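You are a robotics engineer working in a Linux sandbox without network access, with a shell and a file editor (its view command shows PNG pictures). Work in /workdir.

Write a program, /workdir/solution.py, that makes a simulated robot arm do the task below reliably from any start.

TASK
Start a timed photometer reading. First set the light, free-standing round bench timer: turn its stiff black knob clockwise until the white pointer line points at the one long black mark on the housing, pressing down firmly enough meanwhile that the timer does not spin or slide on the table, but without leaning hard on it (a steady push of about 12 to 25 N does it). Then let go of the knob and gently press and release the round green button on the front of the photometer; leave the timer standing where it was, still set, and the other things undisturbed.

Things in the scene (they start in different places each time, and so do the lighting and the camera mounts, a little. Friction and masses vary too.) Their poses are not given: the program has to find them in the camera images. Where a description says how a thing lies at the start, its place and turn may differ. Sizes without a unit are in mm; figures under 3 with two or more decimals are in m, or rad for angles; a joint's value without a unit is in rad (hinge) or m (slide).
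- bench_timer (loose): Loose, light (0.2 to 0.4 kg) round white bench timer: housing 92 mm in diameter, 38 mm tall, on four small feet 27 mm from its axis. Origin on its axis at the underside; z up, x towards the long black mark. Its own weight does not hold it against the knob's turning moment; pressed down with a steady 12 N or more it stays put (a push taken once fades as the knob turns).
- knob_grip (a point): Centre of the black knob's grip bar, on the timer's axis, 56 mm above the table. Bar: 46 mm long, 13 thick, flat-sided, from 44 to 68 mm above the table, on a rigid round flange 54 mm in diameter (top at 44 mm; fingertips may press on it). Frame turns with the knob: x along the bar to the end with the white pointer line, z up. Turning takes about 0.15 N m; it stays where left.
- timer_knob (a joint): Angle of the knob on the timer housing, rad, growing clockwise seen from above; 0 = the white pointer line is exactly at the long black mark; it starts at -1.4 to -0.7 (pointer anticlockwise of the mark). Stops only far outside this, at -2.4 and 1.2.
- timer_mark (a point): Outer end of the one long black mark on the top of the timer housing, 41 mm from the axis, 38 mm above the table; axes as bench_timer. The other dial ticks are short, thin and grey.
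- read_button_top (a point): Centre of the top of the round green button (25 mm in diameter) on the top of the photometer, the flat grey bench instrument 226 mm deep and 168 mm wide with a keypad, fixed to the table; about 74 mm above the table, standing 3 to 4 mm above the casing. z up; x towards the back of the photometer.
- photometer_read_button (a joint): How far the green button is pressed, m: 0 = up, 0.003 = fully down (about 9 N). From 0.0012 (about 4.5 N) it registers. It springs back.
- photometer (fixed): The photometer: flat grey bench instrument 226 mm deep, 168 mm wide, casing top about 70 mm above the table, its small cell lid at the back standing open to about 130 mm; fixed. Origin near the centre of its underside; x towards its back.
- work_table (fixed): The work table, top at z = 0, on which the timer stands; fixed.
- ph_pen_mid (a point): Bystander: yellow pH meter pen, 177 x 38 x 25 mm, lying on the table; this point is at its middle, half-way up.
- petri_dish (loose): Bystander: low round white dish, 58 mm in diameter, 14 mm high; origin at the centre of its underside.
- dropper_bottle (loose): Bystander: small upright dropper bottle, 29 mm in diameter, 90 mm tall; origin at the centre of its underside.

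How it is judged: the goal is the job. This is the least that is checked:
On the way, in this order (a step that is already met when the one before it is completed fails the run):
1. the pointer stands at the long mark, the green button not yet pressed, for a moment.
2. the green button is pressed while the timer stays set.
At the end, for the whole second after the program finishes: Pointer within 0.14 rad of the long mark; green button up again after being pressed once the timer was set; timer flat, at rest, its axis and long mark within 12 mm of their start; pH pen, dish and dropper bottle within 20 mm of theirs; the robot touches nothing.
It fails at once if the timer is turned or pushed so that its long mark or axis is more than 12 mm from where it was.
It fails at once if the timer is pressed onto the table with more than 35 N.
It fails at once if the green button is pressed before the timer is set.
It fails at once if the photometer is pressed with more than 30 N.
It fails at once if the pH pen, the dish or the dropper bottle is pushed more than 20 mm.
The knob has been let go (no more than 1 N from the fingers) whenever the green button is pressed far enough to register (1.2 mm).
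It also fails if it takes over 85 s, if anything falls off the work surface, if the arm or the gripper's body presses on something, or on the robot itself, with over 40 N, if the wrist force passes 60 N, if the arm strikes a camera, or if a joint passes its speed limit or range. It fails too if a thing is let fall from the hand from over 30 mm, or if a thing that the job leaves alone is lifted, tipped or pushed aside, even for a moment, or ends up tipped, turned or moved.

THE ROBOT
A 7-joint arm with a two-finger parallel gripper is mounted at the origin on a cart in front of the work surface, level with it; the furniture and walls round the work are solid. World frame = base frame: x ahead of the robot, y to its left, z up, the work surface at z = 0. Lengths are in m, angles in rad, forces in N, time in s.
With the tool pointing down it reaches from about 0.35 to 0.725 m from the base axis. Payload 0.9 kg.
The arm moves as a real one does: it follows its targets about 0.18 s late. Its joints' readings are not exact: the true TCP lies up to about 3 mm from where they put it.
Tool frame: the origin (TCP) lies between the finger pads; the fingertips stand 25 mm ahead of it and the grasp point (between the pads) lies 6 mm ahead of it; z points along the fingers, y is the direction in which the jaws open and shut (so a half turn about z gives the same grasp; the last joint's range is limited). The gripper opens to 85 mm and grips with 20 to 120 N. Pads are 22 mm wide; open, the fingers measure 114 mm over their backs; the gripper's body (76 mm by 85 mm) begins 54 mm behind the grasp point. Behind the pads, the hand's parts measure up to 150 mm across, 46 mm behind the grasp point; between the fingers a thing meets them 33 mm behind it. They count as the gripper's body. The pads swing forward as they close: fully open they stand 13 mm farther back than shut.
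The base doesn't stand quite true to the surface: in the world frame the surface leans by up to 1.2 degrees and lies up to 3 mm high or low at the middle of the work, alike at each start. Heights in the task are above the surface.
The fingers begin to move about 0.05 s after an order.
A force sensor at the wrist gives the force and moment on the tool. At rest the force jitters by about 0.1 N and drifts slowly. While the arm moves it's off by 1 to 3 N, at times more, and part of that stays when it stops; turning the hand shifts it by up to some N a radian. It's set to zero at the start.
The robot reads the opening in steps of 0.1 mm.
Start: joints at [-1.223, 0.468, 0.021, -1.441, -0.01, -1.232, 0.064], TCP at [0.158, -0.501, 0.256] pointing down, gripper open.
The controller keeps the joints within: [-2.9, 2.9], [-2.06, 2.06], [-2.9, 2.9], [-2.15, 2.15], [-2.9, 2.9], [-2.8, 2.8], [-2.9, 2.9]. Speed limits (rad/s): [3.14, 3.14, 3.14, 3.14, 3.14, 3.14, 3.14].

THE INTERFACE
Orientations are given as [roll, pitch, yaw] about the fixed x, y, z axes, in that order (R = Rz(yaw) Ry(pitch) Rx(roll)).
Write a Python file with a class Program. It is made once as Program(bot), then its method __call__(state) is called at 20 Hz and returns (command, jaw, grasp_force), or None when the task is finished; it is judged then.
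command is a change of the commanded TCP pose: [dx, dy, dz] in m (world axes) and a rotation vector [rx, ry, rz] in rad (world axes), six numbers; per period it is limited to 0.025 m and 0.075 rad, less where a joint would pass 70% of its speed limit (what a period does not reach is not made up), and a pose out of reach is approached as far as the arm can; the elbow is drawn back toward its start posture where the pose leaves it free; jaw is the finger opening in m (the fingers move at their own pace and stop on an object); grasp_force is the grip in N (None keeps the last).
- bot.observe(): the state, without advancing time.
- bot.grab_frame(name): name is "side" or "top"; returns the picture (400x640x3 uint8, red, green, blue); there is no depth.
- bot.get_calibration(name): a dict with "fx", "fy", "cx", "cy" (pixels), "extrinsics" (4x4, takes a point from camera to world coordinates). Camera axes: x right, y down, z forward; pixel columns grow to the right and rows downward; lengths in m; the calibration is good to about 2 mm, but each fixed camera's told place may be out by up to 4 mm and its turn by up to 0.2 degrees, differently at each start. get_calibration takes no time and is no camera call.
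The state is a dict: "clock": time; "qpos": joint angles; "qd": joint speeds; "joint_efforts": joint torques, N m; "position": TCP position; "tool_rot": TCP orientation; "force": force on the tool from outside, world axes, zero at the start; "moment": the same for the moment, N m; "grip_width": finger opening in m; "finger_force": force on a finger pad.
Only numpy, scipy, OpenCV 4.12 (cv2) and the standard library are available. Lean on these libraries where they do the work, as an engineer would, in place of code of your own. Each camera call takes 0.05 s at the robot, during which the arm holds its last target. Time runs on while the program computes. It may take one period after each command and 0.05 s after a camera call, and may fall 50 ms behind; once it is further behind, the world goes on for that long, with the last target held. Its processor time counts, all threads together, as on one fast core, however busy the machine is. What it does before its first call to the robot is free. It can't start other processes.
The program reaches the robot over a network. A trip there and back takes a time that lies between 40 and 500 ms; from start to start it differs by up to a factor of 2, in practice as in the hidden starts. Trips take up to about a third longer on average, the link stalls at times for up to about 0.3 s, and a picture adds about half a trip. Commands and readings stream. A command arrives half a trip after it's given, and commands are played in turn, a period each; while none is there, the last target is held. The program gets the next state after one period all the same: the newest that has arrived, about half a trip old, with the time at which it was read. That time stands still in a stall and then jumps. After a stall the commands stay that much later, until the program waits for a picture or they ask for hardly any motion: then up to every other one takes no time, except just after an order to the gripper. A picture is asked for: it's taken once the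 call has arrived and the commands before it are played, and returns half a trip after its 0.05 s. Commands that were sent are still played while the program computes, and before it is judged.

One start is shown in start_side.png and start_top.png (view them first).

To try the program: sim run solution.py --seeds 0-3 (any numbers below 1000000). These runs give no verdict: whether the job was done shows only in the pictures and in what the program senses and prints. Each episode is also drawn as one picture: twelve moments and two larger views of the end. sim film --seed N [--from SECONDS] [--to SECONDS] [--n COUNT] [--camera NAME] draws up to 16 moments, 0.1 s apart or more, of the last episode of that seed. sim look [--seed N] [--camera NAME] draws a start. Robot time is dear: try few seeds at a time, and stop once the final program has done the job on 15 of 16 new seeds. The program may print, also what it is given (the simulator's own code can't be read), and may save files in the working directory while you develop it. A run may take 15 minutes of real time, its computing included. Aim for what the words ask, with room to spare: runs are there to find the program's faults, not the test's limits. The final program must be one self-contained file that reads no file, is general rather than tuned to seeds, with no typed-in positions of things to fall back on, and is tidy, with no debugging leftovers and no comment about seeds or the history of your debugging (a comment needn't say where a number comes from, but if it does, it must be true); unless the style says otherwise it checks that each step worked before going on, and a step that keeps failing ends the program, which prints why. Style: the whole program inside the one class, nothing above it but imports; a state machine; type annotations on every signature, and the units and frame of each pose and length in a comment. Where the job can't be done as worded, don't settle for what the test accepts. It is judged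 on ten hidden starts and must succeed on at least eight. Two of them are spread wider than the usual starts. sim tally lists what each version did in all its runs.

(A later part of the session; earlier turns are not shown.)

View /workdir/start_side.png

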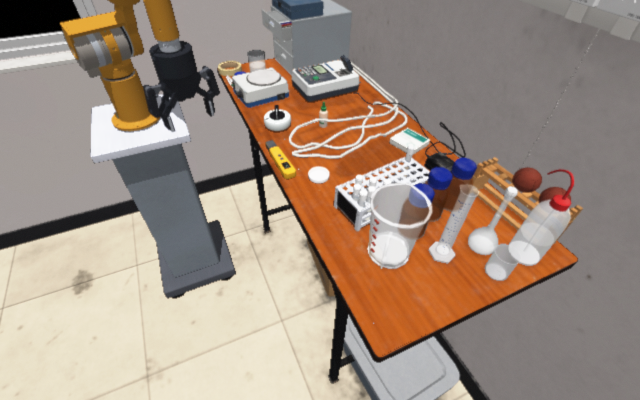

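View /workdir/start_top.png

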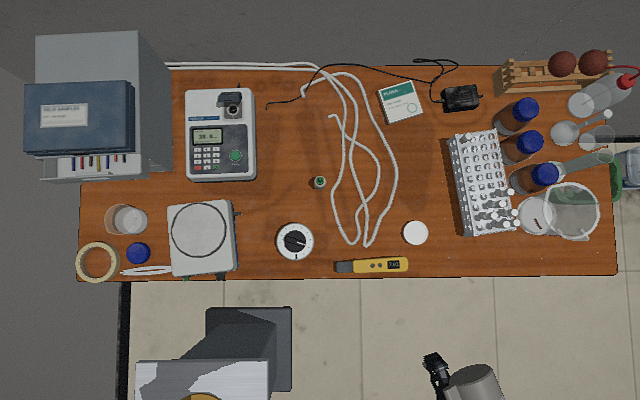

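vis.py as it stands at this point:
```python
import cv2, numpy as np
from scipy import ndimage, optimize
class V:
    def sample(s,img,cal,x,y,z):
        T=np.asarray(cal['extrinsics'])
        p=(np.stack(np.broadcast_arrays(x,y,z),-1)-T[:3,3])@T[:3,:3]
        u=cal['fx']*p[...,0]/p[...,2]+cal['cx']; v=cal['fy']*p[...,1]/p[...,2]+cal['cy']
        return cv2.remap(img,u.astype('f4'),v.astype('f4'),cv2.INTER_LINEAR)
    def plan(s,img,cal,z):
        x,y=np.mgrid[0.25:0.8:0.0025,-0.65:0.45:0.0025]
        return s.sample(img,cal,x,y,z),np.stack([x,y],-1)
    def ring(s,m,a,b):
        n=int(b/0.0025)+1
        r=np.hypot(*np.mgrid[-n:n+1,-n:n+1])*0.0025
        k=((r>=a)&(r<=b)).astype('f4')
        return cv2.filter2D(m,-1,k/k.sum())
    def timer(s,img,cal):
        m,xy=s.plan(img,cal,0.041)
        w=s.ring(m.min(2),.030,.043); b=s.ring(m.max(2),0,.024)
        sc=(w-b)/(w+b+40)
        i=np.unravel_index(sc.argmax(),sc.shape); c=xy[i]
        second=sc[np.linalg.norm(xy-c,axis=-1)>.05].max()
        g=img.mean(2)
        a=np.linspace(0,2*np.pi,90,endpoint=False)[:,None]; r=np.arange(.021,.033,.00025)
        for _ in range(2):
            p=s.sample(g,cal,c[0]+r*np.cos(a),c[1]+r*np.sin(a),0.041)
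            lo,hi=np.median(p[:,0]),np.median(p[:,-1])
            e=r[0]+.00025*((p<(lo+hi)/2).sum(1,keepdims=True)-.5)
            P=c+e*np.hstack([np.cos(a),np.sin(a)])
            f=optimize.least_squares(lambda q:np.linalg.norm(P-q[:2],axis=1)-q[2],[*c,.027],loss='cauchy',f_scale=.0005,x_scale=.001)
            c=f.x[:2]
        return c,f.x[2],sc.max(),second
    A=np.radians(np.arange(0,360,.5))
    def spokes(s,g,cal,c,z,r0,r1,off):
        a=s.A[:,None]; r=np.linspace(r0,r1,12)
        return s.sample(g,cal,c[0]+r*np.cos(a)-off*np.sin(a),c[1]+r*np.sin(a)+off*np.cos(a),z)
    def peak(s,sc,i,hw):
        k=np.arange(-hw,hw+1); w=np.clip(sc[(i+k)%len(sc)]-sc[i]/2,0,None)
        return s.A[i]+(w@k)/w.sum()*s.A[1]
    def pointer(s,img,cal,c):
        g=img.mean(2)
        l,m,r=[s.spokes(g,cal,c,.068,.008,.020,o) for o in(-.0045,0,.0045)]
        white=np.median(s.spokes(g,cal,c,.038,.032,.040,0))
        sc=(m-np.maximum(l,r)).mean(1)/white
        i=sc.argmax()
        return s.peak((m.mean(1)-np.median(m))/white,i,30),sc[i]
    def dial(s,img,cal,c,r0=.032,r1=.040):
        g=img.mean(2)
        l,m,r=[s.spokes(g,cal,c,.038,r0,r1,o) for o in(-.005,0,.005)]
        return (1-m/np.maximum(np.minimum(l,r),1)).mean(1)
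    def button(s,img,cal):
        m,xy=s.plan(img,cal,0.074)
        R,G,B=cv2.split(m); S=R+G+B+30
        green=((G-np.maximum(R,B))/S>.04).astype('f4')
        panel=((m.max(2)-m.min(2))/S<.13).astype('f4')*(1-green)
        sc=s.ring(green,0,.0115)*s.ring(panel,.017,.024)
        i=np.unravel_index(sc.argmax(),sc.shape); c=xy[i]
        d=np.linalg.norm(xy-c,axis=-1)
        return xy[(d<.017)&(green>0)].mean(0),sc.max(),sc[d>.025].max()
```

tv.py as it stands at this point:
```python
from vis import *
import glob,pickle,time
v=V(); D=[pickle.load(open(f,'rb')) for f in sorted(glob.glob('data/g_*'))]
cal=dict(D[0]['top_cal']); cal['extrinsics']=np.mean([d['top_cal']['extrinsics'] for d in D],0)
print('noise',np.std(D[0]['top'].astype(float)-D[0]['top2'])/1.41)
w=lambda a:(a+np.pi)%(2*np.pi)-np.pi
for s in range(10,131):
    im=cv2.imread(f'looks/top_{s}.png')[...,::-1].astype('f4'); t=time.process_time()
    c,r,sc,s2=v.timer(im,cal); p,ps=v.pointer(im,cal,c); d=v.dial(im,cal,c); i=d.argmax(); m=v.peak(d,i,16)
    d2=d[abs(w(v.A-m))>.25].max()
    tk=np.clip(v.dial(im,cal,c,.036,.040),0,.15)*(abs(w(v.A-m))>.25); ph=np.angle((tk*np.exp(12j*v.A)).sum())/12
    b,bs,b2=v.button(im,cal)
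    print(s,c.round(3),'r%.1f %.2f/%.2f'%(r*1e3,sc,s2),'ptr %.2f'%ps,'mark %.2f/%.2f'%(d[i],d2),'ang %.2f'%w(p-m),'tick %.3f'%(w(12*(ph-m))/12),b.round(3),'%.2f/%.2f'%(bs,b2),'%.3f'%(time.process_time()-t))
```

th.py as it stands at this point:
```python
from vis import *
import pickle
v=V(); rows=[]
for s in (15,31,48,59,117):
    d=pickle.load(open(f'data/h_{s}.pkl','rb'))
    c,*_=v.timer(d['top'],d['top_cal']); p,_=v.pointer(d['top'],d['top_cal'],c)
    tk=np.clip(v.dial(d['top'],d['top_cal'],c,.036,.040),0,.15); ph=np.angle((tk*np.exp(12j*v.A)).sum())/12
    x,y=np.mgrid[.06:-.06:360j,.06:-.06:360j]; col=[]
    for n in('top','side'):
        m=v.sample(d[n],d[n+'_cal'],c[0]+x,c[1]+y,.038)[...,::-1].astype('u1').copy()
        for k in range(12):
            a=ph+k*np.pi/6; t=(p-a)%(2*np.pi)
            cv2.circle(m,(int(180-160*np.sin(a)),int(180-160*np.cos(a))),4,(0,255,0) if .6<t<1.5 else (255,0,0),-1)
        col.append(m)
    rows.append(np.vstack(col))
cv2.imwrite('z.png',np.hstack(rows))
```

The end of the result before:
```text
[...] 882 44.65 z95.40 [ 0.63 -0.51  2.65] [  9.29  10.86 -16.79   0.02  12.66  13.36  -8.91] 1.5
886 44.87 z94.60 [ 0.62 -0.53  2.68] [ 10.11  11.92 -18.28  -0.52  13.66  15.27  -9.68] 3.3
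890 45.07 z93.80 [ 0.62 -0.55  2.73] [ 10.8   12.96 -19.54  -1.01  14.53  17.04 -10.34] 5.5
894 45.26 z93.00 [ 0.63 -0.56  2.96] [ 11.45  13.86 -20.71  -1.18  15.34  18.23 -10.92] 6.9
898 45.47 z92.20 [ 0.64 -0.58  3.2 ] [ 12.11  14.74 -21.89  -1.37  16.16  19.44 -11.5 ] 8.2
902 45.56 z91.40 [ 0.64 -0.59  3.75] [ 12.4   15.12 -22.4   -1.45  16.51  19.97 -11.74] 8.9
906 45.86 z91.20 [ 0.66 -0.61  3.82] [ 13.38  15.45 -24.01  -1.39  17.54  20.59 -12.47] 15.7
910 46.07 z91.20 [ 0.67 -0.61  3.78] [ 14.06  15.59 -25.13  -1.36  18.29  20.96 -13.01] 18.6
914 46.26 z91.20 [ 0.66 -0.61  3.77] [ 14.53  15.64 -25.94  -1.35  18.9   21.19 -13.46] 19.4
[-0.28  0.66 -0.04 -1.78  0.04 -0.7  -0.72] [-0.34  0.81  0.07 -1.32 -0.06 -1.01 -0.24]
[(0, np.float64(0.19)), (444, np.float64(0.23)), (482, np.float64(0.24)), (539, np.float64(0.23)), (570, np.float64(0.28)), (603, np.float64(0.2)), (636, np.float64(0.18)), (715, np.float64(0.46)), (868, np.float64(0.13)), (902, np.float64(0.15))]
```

```bash
cd /workdir; cat > solution.py <<'E'
from collections import Counter, deque
from enum import Enum, auto
from typing import Any, Generator, NamedTuple, Optional

import cv2
import numpy as np
from numpy.typing import ArrayLike
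from scipy.optimize import least_squares


class Program:
    """Sets the bench timer, then presses the photometer's green button.

    A state machine: each state is a generator that yields one command per period and returns
    the next state, or raises StepFailed, which leads to RECOVER.

    Lengths are in m, angles in rad, forces in N, times in s. Positions are in the world frame;
    headings and yaws are about world z, anticlockwise from world x. The tool always points down.
    """

    Command = tuple[list[float], float, float]
    Motion = Generator[Command, None, None]
    Measurement = Generator[Command, None, float]

    class State(Enum):
        SURVEY = auto()
        CENTRE = auto()
        GRIP = auto()
        TURN = auto()
        RELEASE = auto()
        INSPECT = auto()
        PRESS_BUTTON = auto()
        WITHDRAW = auto()
        RECOVER = auto()
        END = auto()

    Transition = Generator[Command, None, State]

    class StepFailed(Exception):
        """A step's check did not pass; the message says why."""

    class Timer(NamedTuple):
        axis: np.ndarray  # world x, y, m
        pointer: float    # world heading of the white line, rad
        mark: float       # world heading of the long mark, rad

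    PERIOD = 0.05       # s
    MAX_FAILURES = 2    # of any one state

    # Heights above the table, m.
    DIAL_Z = 0.038
    FLANGE_Z = 0.044
    BAR_TOP_Z = 0.068
    BUTTON_Z = 0.074

    # Sizes in the knob's frame, m.
    BAR_LENGTH = 0.046
    BAR_THICKNESS = 0.013
    FLANGE_RADIUS = 0.027

    # Vision.
    CELL = 0.0025       # side of a plan view's cell along world x and y, m
    HEADINGS = np.radians(np.arange(0.0, 360.0, 0.5))  # world headings searched on the timer, rad
    DIVISIONS = 12      # evenly spaced strokes on the dial, the long mark among them
    START_RANGE = (0.6, 1.5)  # pointer's lead on the mark at the start, with room for error, rad

    # Motion.
    TIP = 0.025         # fingertips ahead of the TCP along tool z, m
    TRAVEL_Z = 0.19     # TCP world z at which the fingertips clear the photometer's lid, m
    FEEL_Z = FLANGE_Z + TIP + 0.008  # TCP world z with the pads beside the bar, off the flange, m
    FEEL_GAP = 0.013    # between each pad and the bar before feeling for it, along tool y, m
    TOUCH_SPEED = 0.0025  # m/s
    TURN_RATE = 0.25    # rad/s
    RELIEF = 0.0011     # rise along world z that offsets a reversal of the joints' friction, m

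    # Forces, N, and gains in m of world z per period for each N of error.
    GRIP_FORCE = 30.0
    SEAT_PUSH = 12.0
    TURN_PUSH = 18.5
    BUTTON_PUSH = 7.0
    TIMER_GAIN = 5e-6
    BUTTON_GAIN = 2e-5

    # What is accepted of the timer.
    SET_TOLERANCE = 0.09     # between pointer and mark, rad
    SHIFT_TOLERANCE = 0.010  # travel of its axis or mark in world x, y, m

    def __init__(self, bot: Any) -> None:
        self.bot = bot
        self.camera = bot.get_calibration("top")
        self.state = bot.observe()
        self.fresh = True  # whether self.state is newer than the one before
        self.forces = deque([self.state["force"]], maxlen=5)  # newest wrist forces, world, N

        self.home = np.array(self.state["position"])  # TCP out of the camera's way, world, m
        self.home_yaw = float(self.state["tool_rot"][2])  # world, rad
        self.target = self.home.copy()                # commanded TCP, world, m
        self.yaw = self.home_yaw                      # commanded yaw, world, rad, not wrapped
        self.jaw = self.BAR_LENGTH + 2 * self.FEEL_GAP  # commanded opening along tool y, m

        self.first: Optional[Program.Timer] = None  # the timer as first seen
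        self.timer: Optional[Program.Timer] = None  # the timer as last seen
        self.button = np.zeros(2)  # world x, y, m
        self.offset = np.zeros(3)  # where the knob was felt less where it was seen, world, m
        self.tare = 0.0            # wrist force along world z with nothing touched, N
        self.machine = self.run()

    def __call__(self, state: dict[str, Any]) -> Optional[Command]:
        self.fresh = state["clock"] > self.state["clock"]
        self.state = state
        if self.fresh:
            self.forces.append(state["force"])
        return next(self.machine, None)

    # ---------------------------------------------------------------- states

    def run(self) -> Motion:
        """Steps through the states; backs away and ends once one of them keeps failing."""
        handlers = {
            self.State.SURVEY: self.survey,
            self.State.CENTRE: self.centre,
            self.State.GRIP: self.grip,
            self.State.TURN: self.turn,
            self.State.RELEASE: self.release,
            self.State.INSPECT: self.inspect,
            self.State.PRESS_BUTTON: self.press_button,
            self.State.WITHDRAW: self.withdraw,
            self.State.RECOVER: self.recover,
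        }
        failures = Counter()
        current = self.State.SURVEY
        while current is not self.State.END:
            try:
                current = yield from handlers[current]()
            except self.StepFailed as reason:
                print(f"{current.name} failed: {reason}")
                failures[current] += 1
                if failures[current] >= self.MAX_FAILURES:
                    print(f"Giving up: {current.name} keeps failing.")
                    yield from self.recover()
                    return
                current = self.State.RECOVER

    def survey(self) -> Transition:
        """Finds the timer and the button."""
        yield from self.hold(0.1)
        picture = self.photograph()
        self.button = self.find_button(picture)
        self.first = self.timer = self.read_timer(picture)
        return self.State.CENTRE

    def centre(self) -> Transition:
        """Brings the tool onto the knob's axis by feeling for the bar's ends, then its sides."""
        axis = self.timer.axis
        # Of the two yaws that fit the bar, the one that keeps the wrist nearer mid-range.
        middle = np.arctan2(axis[1], axis[0]) + np.pi / 4
        grip_yaw = middle + self.wrap(self.timer.pointer - middle, np.pi)

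        self.jaw = self.BAR_LENGTH + 2 * self.FEEL_GAP
        yield from self.move([*(axis + self.offset[:2]), self.TRAVEL_Z], grip_yaw - np.pi / 2)
        yield from self.move_to_height(self.FEEL_Z)
        yield from self.centre_jaws(self.BAR_LENGTH)
        yield from self.move(self.target, grip_yaw)
        yield from self.centre_jaws(self.BAR_THICKNESS)
        self.offset[:2] = self.target[:2] - axis
        return self.State.GRIP

    def grip(self) -> Transition:
        """Pins the timer by its flange first, so that shutting on the bar can't swivel it."""
        self.jaw = self.BAR_THICKNESS + 0.003
        touch_z = yield from self.touch_down(self.FLANGE_Z + self.TIP - 0.012)
        self.offset[2] = touch_z - self.TIP - self.FLANGE_Z
        yield from self.push_until(self.SEAT_PUSH, self.TIMER_GAIN)
        while self.jaw > self.BAR_THICKNESS / 2:
            self.jaw -= 0.001
            yield self.step()
        yield from self.hold(0.5)
        width = self.state["grip_width"]
        if abs(width - self.BAR_THICKNESS) > 0.003 or self.state["finger_force"] < 10.0:
            raise self.StepFailed(f"the bar is not gripped (opening {width * 1e3:.1f} mm)")
        return self.State.TURN

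    def turn(self) -> Transition:
        """Turns the pointer to the mark under a steady push.

        The elbow swings aside while the hand turns and comes back afterwards. The joints'
        friction then adds to the push after a clockwise turn, or during an anticlockwise one,
        so the hand rises a little at that moment.
        """
        angle = self.wrap(self.timer.mark - self.timer.pointer)
        goal = self.yaw + angle
        if angle > 0:
            yield self.rise(self.RELIEF)
        rate = 0.0
        while abs(goal - self.yaw) > 1e-6:
            if not 7.0 < self.mean_force()[2] - self.tare < 31.0:
                raise self.StepFailed(f"the push on the timer went to {self.push():.0f} N")
            rate = min(rate + self.TURN_RATE * self.PERIOD, self.TURN_RATE)
            swing = np.clip(goal - self.yaw, -rate * self.PERIOD, rate * self.PERIOD)
            yield self.step((0.0, 0.0, self.give(self.TURN_PUSH, self.TIMER_GAIN)), swing)
        if angle < 0:
            yield self.rise(self.RELIEF)
        yield from self.settle()
        return self.State.RELEASE

    def release(self) -> Transition:
        """Lets go of the knob and clears the camera's view."""
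        yield from self.let_go()
        if self.state["grip_width"] < self.BAR_THICKNESS + 0.005:
            raise self.StepFailed("the fingers did not open")
        yield from self.go_home()
        return self.State.INSPECT

    def inspect(self) -> Transition:
        """Checks in a new picture that the timer is set and stands where it stood."""
        self.look_again()
        error = self.wrap(self.timer.pointer - self.timer.mark)
        if abs(error) > self.SET_TOLERANCE:
            raise self.StepFailed(f"the pointer is {error:+.2f} rad from the mark")
        print(f"Timer set: pointer {error:+.3f} rad from the mark, "
              f"timer moved {self.timer_shift() * 1e3:.1f} mm.")
        return self.State.PRESS_BUTTON

    def press_button(self) -> Transition:
        """Presses the button with the shut fingertips and checks that it gave way."""
        top = np.array([*self.button, self.BUTTON_Z + self.TIP]) + self.offset  # TCP, world, m
        self.jaw = 0.0
        yield from self.move([*top[:2], self.TRAVEL_Z], np.arctan2(top[1], top[0]))
        yield from self.move_to_height(top[2] + 0.008)
        yield from self.settle()
        touch_z = yield from self.touch_down(top[2] - 0.009)
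        yield from self.push_until(self.BUTTON_PUSH, self.BUTTON_GAIN)
        yield from self.hold(0.3)
        travel = touch_z - self.state["position"][2]  # down world z, m
        if travel < 0.0012:
            raise self.StepFailed(f"the button gave only {travel * 1e3:.1f} mm")
        print(f"Button pressed {travel * 1e3:.1f} mm with {self.push():.1f} N.")
        return self.State.WITHDRAW

    def withdraw(self) -> Transition:
        """Lifts off the button."""
        yield from self.move_to_height(self.TRAVEL_Z)
        yield from self.settle()
        if self.state["finger_force"] > 1.0:
            raise self.StepFailed("the fingers still touch something")
        return self.State.END

    def recover(self) -> Transition:
        """Backs away from whatever was being done and picks the job up where it stands."""
        if self.jaw > 0.0:
            yield from self.let_go()
        yield from self.go_home()
        return self.State.SURVEY

    # ---------------------------------------------------------------- touch

    def mean_force(self) -> np.ndarray:
        """The wrist force over the last few readings, world axes, N."""
        return np.mean(self.forces, axis=0)

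    def push(self) -> float:
        """How hard the tool presses down, N."""
        return float(self.state["force"][2] - self.tare)

    def give(self, wanted: float, gain: float) -> float:
        """The rise (world z, m) that brings the push nearer `wanted`; none on a stale reading."""
        return gain * (self.push() - wanted) if self.fresh else 0.0

    def centre_jaws(self, size: float) -> Motion:
        """Shuts slowly until a pad meets the bar, `size` m across along tool y, and centres on it."""
        self.jaw = size + 2 * self.FEEL_GAP
        yield from self.settle()
        free = self.mean_force()
        if self.state["finger_force"] > 0.1:
            raise self.StepFailed("the open fingers touch something")
        while self.state["finger_force"] <= 0.1:
            if self.jaw < size - 0.010:
                raise self.StepFailed("the fingers did not meet the knob's bar")
            free = self.mean_force()
            if self.fresh:
                self.jaw -= 0.0005
            yield self.step()
        gap = max(self.state["grip_width"] - size, 0.0) / 2  # bar off centre along tool y, m
        for _ in range(self.forces.maxlen):
            yield from self.next_reading()
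        across = np.array([-np.sin(self.yaw), np.cos(self.yaw), 0.0])  # the jaws' line, world
        side = np.sign((self.mean_force() - free) @ across)
        self.jaw = size + 2 * self.FEEL_GAP
        yield from self.move(self.target + side * gap * across, self.yaw)

    def touch_down(self, lowest: float) -> Measurement:
        """Creeps down, to `lowest` at most; returns the height of first touch (TCP world z, m)."""
        yield from self.hold(0.3)
        self.tare = self.mean_force()[2]
        while self.push() < 1.0 or self.state["finger_force"] < 0.3:
            if self.target[2] < lowest:
                raise self.StepFailed("the fingertips met nothing")
            if self.push() > 8.0:
                raise self.StepFailed("the hand met something before the fingertips did")
            yield self.rise(-self.TOUCH_SPEED * self.PERIOD if self.fresh else 0.0)
        touch_z = float(self.state["position"][2])
        yield from self.hold(0.5)
        return touch_z

    def push_until(self, wanted: float, gain: float) -> Motion:
        """Builds the downward push up to `wanted` N."""
        for _ in self.periods(5.0):
            if self.push() >= wanted:
                return
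            yield self.rise(self.give(1.15 * wanted, gain))
        raise self.StepFailed(f"the push reached only {self.push():.1f} N of {wanted:.0f} N")

    def let_go(self) -> Motion:
        """Eases the push off, so that the fingertips don't drag the flange, then opens."""
        for _ in self.periods(3.0):
            if self.push() < 6.0:
                break
            yield self.rise(self.give(0.0, self.TIMER_GAIN))
        self.jaw = max(self.jaw, self.BAR_THICKNESS + 0.012)
        for _ in self.periods(1.5):
            if self.state["grip_width"] > self.jaw - 0.002:
                break
            yield self.step()

    # ---------------------------------------------------------------- motion

    @staticmethod
    def wrap(angle: ArrayLike, period: float = 2 * np.pi) -> Any:
        """The equivalent of `angle` that is nearest zero, rad."""
        return (angle + period / 2) % period - period / 2

    def periods(self, seconds: float) -> range:
        """Counts the control periods in `seconds`."""
        return range(round(seconds / self.PERIOD))

    def step(self, shift: ArrayLike = (0.0, 0.0, 0.0), swing: float = 0.0) -> Command:
        """The command that moves the target by `shift` (world, m) and `swing` (yaw, rad)."""
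        self.target = self.target + shift
        self.yaw += swing
        return [*shift, 0.0, 0.0, swing], self.jaw, self.GRIP_FORCE

    def rise(self, height: float) -> Command:
        """The command that moves the target by `height` m along world z."""
        return self.step((0.0, 0.0, height))

    def hold(self, seconds: float) -> Motion:
        """Keeps the target."""
        for _ in self.periods(seconds):
            yield self.step()

    def next_reading(self) -> Motion:
        """Keeps the target until a new state arrives."""
        yield self.step()
        while not self.fresh:
            yield self.step()

    def move(self, goal: ArrayLike, yaw: float) -> Motion:
        """Moves the target smoothly along a line to `goal` (TCP, world, m) and `yaw` (rad)."""
        shift, swing = np.asarray(goal) - self.target, yaw - self.yaw
        seconds = max(0.3, 3.3 * np.sqrt(np.linalg.norm(shift)), abs(swing) / 0.85)
        progress = (1 - np.cos(np.linspace(0.0, np.pi, len(self.periods(seconds)) + 1))) / 2
        for share in np.diff(progress):
            yield self.step(share * shift, share * swing)

    def move_to_height(self, z: float) -> Motion:
        """Moves straight up or down to TCP world `z`, m."""
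        yield from self.move([*self.target[:2], z], self.yaw)

    def go_home(self) -> Motion:
        """Rises clear of the bench and returns to the start pose."""
        yield from self.move_to_height(max(self.TRAVEL_Z, self.target[2]))
        yield from self.move(self.home, self.home_yaw)
        yield from self.settle()

    def settle(self) -> Motion:
        """Waits until the arm and the fingers have caught up with their targets."""
        for _ in self.periods(3.0):
            if (np.linalg.norm(self.state["position"] - self.target) < 0.005
                    and abs(self.wrap(self.state["tool_rot"][2] - self.yaw)) < 0.02
                    and self.state["grip_width"] < max(self.jaw, self.BAR_THICKNESS) + 0.003):
                yield from self.hold(0.3)
                return
            yield self.step()
        raise self.StepFailed("the arm did not reach its target")

    # ---------------------------------------------------------------- vision

    def photograph(self) -> np.ndarray:
        """The top camera's picture, two frames averaged against noise."""
        return np.mean([self.bot.grab_frame("top") for _ in range(2)], axis=0, dtype=np.float32)

    def sample(self, picture: np.ndarray, x: np.ndarray, y: np.ndarray, z: float) -> np.ndarray:
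        """The picture's values at a 2-D array of world points, m."""
        pose = np.asarray(self.camera["extrinsics"])  # camera to world, m
        points = (np.stack(np.broadcast_arrays(x, y, z), axis=-1) - pose[:3, 3]) @ pose[:3, :3]
        u = self.camera["fx"] * points[..., 0] / points[..., 2] + self.camera["cx"]
        v = self.camera["fy"] * points[..., 1] / points[..., 2] + self.camera["cy"]
        return cv2.remap(picture, u.astype(np.float32), v.astype(np.float32), cv2.INTER_LINEAR)

    def plan_view(self, picture: np.ndarray, z: float) -> tuple[np.ndarray, np.ndarray]:
        """The arm's reach at world height `z` (m) seen square on, and each cell's world x, y (m)."""
        x, y = np.mgrid[0.25:0.8:self.CELL, -0.65:0.45:self.CELL]
        return self.sample(picture, x, y, z), np.stack([x, y], axis=-1)

    def ring_mean(self, plan: np.ndarray, inner: float, outer: float) -> np.ndarray:
        """The mean of a plan view between two radii (m) round each cell."""
        n = int(outer / self.CELL) + 1
        radius = np.hypot(*np.mgrid[-n:n + 1, -n:n + 1]) * self.CELL
        ring = ((radius >= inner) & (radius <= outer)).astype(np.float32)
        return cv2.filter2D(plan.astype(np.float32), -1, ring / ring.sum())

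    def find_button(self, picture: np.ndarray) -> np.ndarray:
        """World x, y (m) of the button: a green disc of its size within a grey panel."""
        plan, places = self.plan_view(picture, self.BUTTON_Z)
        red, green, blue = channels = cv2.split(plan)
        light = red + green + blue + 30.0
        is_green = (green - np.maximum(red, blue)) / light > 0.04
        is_grey = (np.ptp(channels, axis=0) / light < 0.13) & ~is_green
        score = self.ring_mean(is_green, 0.0, 0.0115) * self.ring_mean(is_grey, 0.017, 0.024)
        if score.max() < 0.65:
            raise self.StepFailed("the green button is not to be seen")
        best = places.reshape(-1, 2)[score.argmax()]
        return places[is_green & (np.linalg.norm(places - best, axis=-1) < 0.017)].mean(axis=0)

    def find_timer(self, picture: np.ndarray) -> np.ndarray:
        """Rough world x, y (m) of the timer: a black disc with white nearly all round it."""
        plan, places = self.plan_view(picture, self.FLANGE_Z)
        channels = cv2.split(plan.astype(np.uint8))
        knob = cv2.medianBlur(np.max(channels, axis=0), 15).astype(np.float32)
        white = cv2.blur(np.min(channels, axis=0), (5, 5))
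        round_dial = np.round(0.036 / self.CELL * np.exp(1j * self.HEADINGS[::60]))  # cells
        shifted = [np.roll(white, (int(p.real), int(p.imag)), axis=(0, 1)) for p in round_dial]
        dial = np.sort(shifted, axis=0)[1].astype(np.float32)
        score = (dial - knob) / (dial + knob + 40.0)
        if score.max() < 0.15:
            raise self.StepFailed("the timer is not to be seen")
        return places.reshape(-1, 2)[cv2.blur(score, (5, 5)).argmax()]

    def fit_flange(self, grey: np.ndarray, axis: np.ndarray) -> np.ndarray:
        """Refines the timer's `axis` (world x, y, m) by fitting a circle to the flange's rim."""
        def misfit(circle: np.ndarray, points: np.ndarray) -> np.ndarray:
            return np.linalg.norm(points - circle[:2], axis=1) - circle[2]

        cos, sin = np.cos(self.HEADINGS[::8, None]), np.sin(self.HEADINGS[::8, None])
        radii, pitch = np.linspace(0.021, 0.033, 49, retstep=True)  # from the axis, m
        for _ in range(3):
            rays = self.sample(grey, axis[0] + radii * cos, axis[1] + radii * sin,
                               (self.DIAL_Z + self.FLANGE_Z) / 2)
            dark = rays < np.median(rays[:, [0, -1]], axis=0).mean()
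            reach = radii[0] + pitch * (dark.sum(axis=1, keepdims=True) - 0.5)
            circle = least_squares(misfit, [*axis, self.FLANGE_RADIUS], loss="cauchy", f_scale=5e-4,
                                   x_scale=1e-3, args=(axis + reach * np.hstack([cos, sin]),)).x
            axis = circle[:2]
        if abs(circle[2] - self.FLANGE_RADIUS) > 0.0025:
            raise self.StepFailed("what looked like the timer has no flange of the right size")
        return axis

    def spokes(self, grey: np.ndarray, axis: np.ndarray, z: float, span: tuple[float, float],
               flank: float) -> list[np.ndarray]:
        """Brightness by heading and radius along spokes from `axis` (world x, y, m) at world `z`
        (m), over the radii in `span` (m): `flank` m to their right, on them, and to their left."""
        cos, sin = np.cos(self.HEADINGS[:, None]), np.sin(self.HEADINGS[:, None])
        radii = np.linspace(*span, 12)
        return [self.sample(grey, axis[0] + radii * cos - side * sin,
                            axis[1] + radii * sin + side * cos, z) for side in (-flank, 0.0, flank)]

    def strokes(self, grey: np.ndarray, axis: np.ndarray, inner: float) -> np.ndarray:
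        """By heading, the contrast of a dark stroke on the dial from radius `inner` (m) outward."""
        right, on, left = self.spokes(grey, axis, self.DIAL_Z, (inner, 0.040), 0.005)
        return (1 - on / np.maximum(np.minimum(left, right), 1.0)).mean(axis=1)

    def peak_heading(self, profile: np.ndarray, index: int, reach: float) -> float:
        """World heading (rad) of the middle of the peak at `index`, at most `reach` rad from it."""
        apart = self.wrap(self.HEADINGS - self.HEADINGS[index])
        weights = np.maximum(profile - profile[index] / 2, 1e-9) * (np.abs(apart) <= reach)
        return float(self.HEADINGS[index] + np.average(apart, weights=weights))

    def find_pointer(self, grey: np.ndarray, axis: np.ndarray, mark: Optional[float]) -> float:
        """World heading (rad) of the thin white line with black on both sides.

        With the `mark`'s heading known, only the sector the knob can be in is searched."""
        right, on, left = self.spokes(grey, axis, self.BAR_TOP_Z, (0.008, 0.020), 0.004)
        black = np.median(on)
        white = np.median(self.spokes(grey, axis, self.DIAL_Z, (0.032, 0.040), 0.0))
        score = (on - black - 2 * np.maximum(np.maximum(left, right) - black, 0.0)).mean(axis=1)
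        if mark is not None:
            lead = self.wrap(self.HEADINGS - mark)
            score[(lead < -0.5) | (lead > self.START_RANGE[1] + 0.2)] = 0.0
        if score.max() < 0.25 * (white - black):
            raise self.StepFailed("the knob's pointer is not to be seen")
        return self.peak_heading(on.mean(axis=1) - black, int(score.argmax()), 0.26)

    def infer_mark(self, grey: np.ndarray, axis: np.ndarray, pointer: float) -> float:
        """World heading (rad) of a long mark that the cable covers.

        The short ticks show where the dial's divisions lie. The mark is the division nearest to
        where it was before or, at the start, the least clean one within the knob's start range."""
        ticks = np.clip(self.strokes(grey, axis, 0.036), 0.0, 0.15)
        phase = np.angle(ticks @ np.exp(1j * self.DIVISIONS * self.HEADINGS))
        divisions = (phase + 2 * np.pi * np.arange(self.DIVISIONS)) / self.DIVISIONS
        if self.first is not None:
            return float(divisions[np.abs(self.wrap(divisions - self.first.mark)).argmin()])
        lead = self.wrap(pointer - divisions)
        candidates = divisions[(lead > self.START_RANGE[0]) & (lead < self.START_RANGE[1])]
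        patches = np.hstack(self.spokes(grey, axis, self.DIAL_Z, (0.031, 0.040), 0.001))
        blemish = np.abs(patches - np.median(patches)).mean(axis=1)
        return float(candidates[np.interp(candidates, self.HEADINGS, blemish,
                                          period=2 * np.pi).argmax()])

    def read_timer(self, picture: np.ndarray) -> Timer:
        """Finds the timer's axis, pointer and long mark."""
        grey = cv2.cvtColor(picture, cv2.COLOR_RGB2GRAY)
        axis = self.fit_flange(grey, self.find_timer(picture))
        contrast = self.strokes(grey, axis, 0.032)
        if contrast.max() > 0.4:
            mark = self.peak_heading(contrast, int(contrast.argmax()), 0.14)
            return self.Timer(axis, self.find_pointer(grey, axis, mark), mark)
        pointer = self.find_pointer(grey, axis, None)
        return self.Timer(axis, pointer, self.infer_mark(grey, axis, pointer))

    def timer_shift(self) -> float:
        """How far the timer's axis or its mark's outer end has moved in world x, y, m."""
        slide = complex(*(self.timer.axis - self.first.axis))
        swivel = 0.041 * (np.exp(1j * self.timer.mark) - np.exp(1j * self.first.mark))
        return float(max(abs(slide), abs(slide + swivel)))
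E
python3 - <<'E'
s=open('solution.py').read()
a=s.index('    def survey(');b=s.index('    def centre(')
s=s[:a]+'''    def survey(self) -> Transition:
        """Finds the timer and the button and picks the job up where it stands."""
        yield from self.hold(0.1)
        if abs(self.look()) > self.SET_TOLERANCE:
            return self.State.CENTRE
        return self.State.PRESS_BUTTON

'''+s[b:]
s=s.replace('''        self.look_again()
        error = self.wrap(self.timer.pointer - self.timer.mark)
''','''        error = self.look()
''')
s=s.replace('"""Backs away from whatever was being done and picks the job up where it stands."""','"""Backs away from whatever was being done; fingers shut for the button stay shut."""')
a=s.index('    def photograph(');b=s.index('    def sample(')
s=s[:a]+'''    def look(self) -> float:
        """Finds the button and the timer from above; returns the pointer's lead on the mark, rad."""
        picture = np.mean([self.bot.grab_frame("top") for _ in range(2)], axis=0, dtype=np.float32)
        self.button = self.find_button(picture)
        self.timer = self.read_timer(picture)
        if self.first is None:
            self.first = self.timer
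        if self.timer_shift() > self.SHIFT_TOLERANCE:
            raise self.StepFailed(f"the timer has moved {self.timer_shift() * 1e3:.0f} mm")
        return float(self.wrap(self.timer.pointer - self.timer.mark))

'''+s[b:]
open('solution.py','w').write(s)
E
cat > tv2.py <<'E'
from solution import *
import glob,pickle,time
from vis import V
D=[pickle.load(open(f,'rb')) for f in sorted(glob.glob('data/g_*'))]
cal=dict(D[0]['top_cal']); cal['extrinsics']=np.mean([d['top_cal']['extrinsics'] for d in D],0)
P=Program.__new__(Program); P.camera=cal; P.first=None; v=V(); rng=np.random.default_rng(0); A=[];E=[]
def px(p):
    T=cal['extrinsics'];q=(np.array(p)-T[:3,3])@T[:3,:3];return np.array([cal['fx']*q[0]/q[2]+cal['cx'],cal['fy']*q[1]/q[2]+cal['cy']])
for s in range(10,131):
    im=np.ascontiguousarray(cv2.imread(f'looks/top_{s}.png')[...,::-1]).astype('f4'); t0=time.process_time()
    t=P.read_timer(im); P.find_button(im); dt=time.process_time()-t0; A.append(P.wrap(t.pointer-t.mark))
    if np.linalg.norm(t.axis-v.timer(im,cal)[0])>3e-4: print('diff',s)
    # synthetic cable across the knob, under the bar's top
    Y,X=np.mgrid[:400,:640]; c=px([*t.axis,.05]); a=rng.uniform(-.5,.5)
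    d=abs((X-c[0])*np.cos(a)+(Y-c[1])*np.sin(a)-rng.uniform(-6,6)); m=np.clip(2.1-d,0,1)*(np.hypot(X-c[0],Y-c[1])<30)
    u=np.array([np.cos(t.pointer),np.sin(t.pointer)]);n=np.array([-u[1],u[0]]); bar=np.zeros((400,640),'u1')
    cv2.fillConvexPoly(bar,np.int32([px([*(t.axis+i*.022*u+j*.0053*n),.068])*16 for i,j in((1,1),(1,-1),(-1,-1),(-1,1))]),1,shift=4)
    m=(m*(1-bar))[...,None]; w=np.median(P.spokes(im.mean(2),t.axis,.038,(.032,.04),0))*.92
    try:
        t2=P.read_timer((im*(1-m)+w*m).astype('f4')); e=(np.linalg.norm(t2.axis-t.axis)*1e3,P.wrap(t2.pointer-t.pointer),P.wrap(t2.mark-t.mark))
        if e[0]>.7 or max(map(abs,e[1:]))>.05: print('cable',s,np.round(e,2))
    except Exception as x: print('cable',s,x)
print(np.sort(A).round(2)[[0,1,2,3,-4,-3,-2,-1]],dt)
for s in (15,31,48,59,117):
    d=pickle.load(open(f'data/h_{s}.pkl','rb')); P.camera=d['top_cal']; t=P.read_timer(d['top']); print(s,np.degrees(P.wrap(-t.mark)),P.wrap(t.pointer-t.mark))
E
python3 tv2.py
cat > tail.txt <<'E'

_Base=Program
class Program(_Base):
    NAMES=['survey','centre','grip','turn','release','inspect','press_button','withdraw','recover']
    def __call__(s,st):
        if not hasattr(s,'log'): s.log=[]
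        c=super().__call__(st)
        g=s.machine.gi_yieldfrom; tag=s.NAMES.index(g.__name__) if g else 9
        s.log.append([st['clock'],tag,*s.target,s.yaw,s.jaw,*st['position'],st['tool_rot'][2],st['grip_width'],*(st['force']-[0,0,s.tare]),*st['moment'],st['finger_force'],*st['qpos']])
        if c is None:
            L=np.array(s.log); f='data/log_%d.npy'%(s.first.axis[0]*1e5); np.save(f,L)
            T=L[L[:,1]==3]; M=T[np.abs(s.wrap(T[:,10]-T[0,10]))>.02]; M=M[np.abs(s.wrap(M[:,10]-T[-1,10]))>.01]
            mx=lambda t:L[L[:,1]==t,14].max(initial=0)
            print(f,'axis',s.first.axis.round(3),'turn %.2f'%s.wrap(s.first.pointer-s.first.mark),'off',(s.offset*1e3).round(1),'slide',((s.timer.axis-s.first.axis)*1e3).round(1),'swivel %.3f ptr-yaw %.3f'%(s.wrap(s.timer.mark-s.first.mark),s.wrap(s.timer.pointer-T[-1,10],np.pi)))
            print('Fz feel %.1f grip %.1f turning %.1f..%.1f turn/rel max %.1f button %.1f q7 %.2f'%(mx(1),mx(2),M[:,14].min(),M[:,14].max(),max(mx(3),mx(4)),max(mx(6),mx(7)),abs(L[:,-1]).max()))
        return c
E
cat solution.py tail.txt > dev.py; sim run dev.py --seeds 0-2
```

```text
[0.65 0.69 0.69 0.71 1.38 1.38 1.38 1.46] 0.04353950200000156
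15 50.392292890217284 0.9986310413917217
31 144.21599950509707 0.9792823952625422
48 79.3710783425391 0.944699130195672
59 87.74951486717019 1.3059267503517464
117 29.52200233922313 1.0478263197269433
seed 0: stopped at 32.45 s: the program stopped with an error, or used up its computing time (32.45 s)
  peaks (forces smoothed over 0.04 s; joint_speed as a share of its limit): {'wrist_N': 24.22, 'joint_speed': 0.33}
  printed:
    Traceback (most recent call last):
      File "/workdir/dev.py", line 537, in __call__
        c=super().__call__(st)
      File "/workdir/dev.py", line 113, in __call__
        return next(self.machine, None)
      File "/workdir/dev.py", line 134, in run
        current = yield from handlers[current]()
                  ^^^^^^^^^^^^^^^^^^^^^^^^^^^^^^
    TypeError: 'State' object is not iterable
    Timer set: pointer +0.030 rad from the mark, timer moved 1.8 mm.
seed 1: stopped at 64.32 s: the program stopped with an error, or used up its computing time (64.32 s)
  peaks (forces smoothed over 0.04 s; joint_speed as a share of its limit): {'wrist_N': 24.24, 'joint_speed': 0.36}
  printed:
    Traceback (most recent call last):
      File "/workdir/dev.py", line 537, in __call__
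        c=super().__call__(st)
      File "/workdir/dev.py", line 113, in __call__
        return next(self.machine, None)
      File "/workdir/dev.py", line 134, in run
        current = yield from handlers[current]()
                  ^^^^^^^^^^^^^^^^^^^^^^^^^^^^^^
    TypeError: 'State' object is not iterable
    INSPECT failed: the pointer is +0.12 rad from the mark
    Timer set: pointer +0.026 rad from the mark, timer moved 2.8 mm.
seed 2: stopped at 57.45 s: the program stopped with an error, or used up its computing time (57.45 s)
  peaks (forces smoothed over 0.04 s; joint_speed as a share of its limit): {'wrist_N': 22.45, 'joint_speed': 0.33}
  printed:
    Traceback (most recent call last):
      File "/workdir/dev.py", line 537, in __call__
        c=super().__call__(st)
      File "/workdir/dev.py", line 113, in __call__
        return next(self.machine, None)
      File "/workdir/dev.py", line 134, in run
        current = yield from handlers[current]()
                  ^^^^^^^^^^^^^^^^^^^^^^^^^^^^^^
    TypeError: 'State' object is not iterable
    GRIP failed: the push reached only -0.0 N of 12 N
    Timer set: pointer -0.020 rad from the mark, timer moved 2.8 mm.
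seed 0 drawn, picture: /workdir/pics/film_17_0.png
seed 1 drawn, picture: /workdir/pics/film_17_1.png
seed 2 drawn, picture: /workdir/pics/film_17_2.png
3 run
```

```bash
cd /workdir; python3 - <<'E'
s=open('solution.py').read()
s=s.replace('''        yield from self.go_home()
        return self.State.INSPECT''','''        return self.State.INSPECT''').replace('"""Lets go of the knob and clears the camera\'s view."""','"""Lets go of the knob."""')
s=s.replace('''        """Checks in a new picture that the timer is set and stands where it stood."""
''','''        """Clears the camera's view and checks that the timer is set and stands where it stood."""
        yield from self.go_home()
''')
open('solution.py','w').write(s)
E
cat solution.py tail.txt > dev.py; sim run dev.py --seeds 1-2
```

```text
seed 1: ran (78.26 s)
  peaks (forces smoothed over 0.04 s; joint_speed as a share of its limit): {'wrist_N': 24.24, 'joint_speed': 0.36}
  printed:
    INSPECT failed: the pointer is +0.12 rad from the mark
    Timer set: pointer +0.026 rad from the mark, timer moved 2.8 mm.
    Button pressed 2.4 mm with 7.2 N.
    data/log_45804.npy axis [ 0.458 -0.219] turn 1.19 off [ 3.3 -4.3 -1.5] slide [ 2.6 -0.7] swivel -0.134 ptr-yaw 0.008
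    Fz feel 5.4 grip 18.5 turning 11.7..24.6 turn/rel max 24.6 button 7.3 q7 1.87
seed 2: ran (70.96 s)
  peaks (forces smoothed over 0.04 s; joint_speed as a share of its limit): {'wrist_N': 22.45, 'joint_speed': 0.33}
  printed:
    GRIP failed: the push reached only -0.0 N of 12 N
    Timer set: pointer -0.020 rad from the mark, timer moved 2.8 mm.
    Button pressed 2.5 mm with 7.3 N.
    data/log_42685.npy axis [ 0.427 -0.188] turn 0.95 off [-2.4  0.2 -2.3] slide [0.6 0.1] swivel -0.067 ptr-yaw -0.088
    Fz feel 6.4 grip 18.5 turning 13.1..19.0 turn/rel max 23.0 button 7.4 q7 1.60
seed 1 drawn, picture: /workdir/pics/film_19_1.png
seed 2 drawn, picture: /workdir/pics/film_19_2.png
2 run
```

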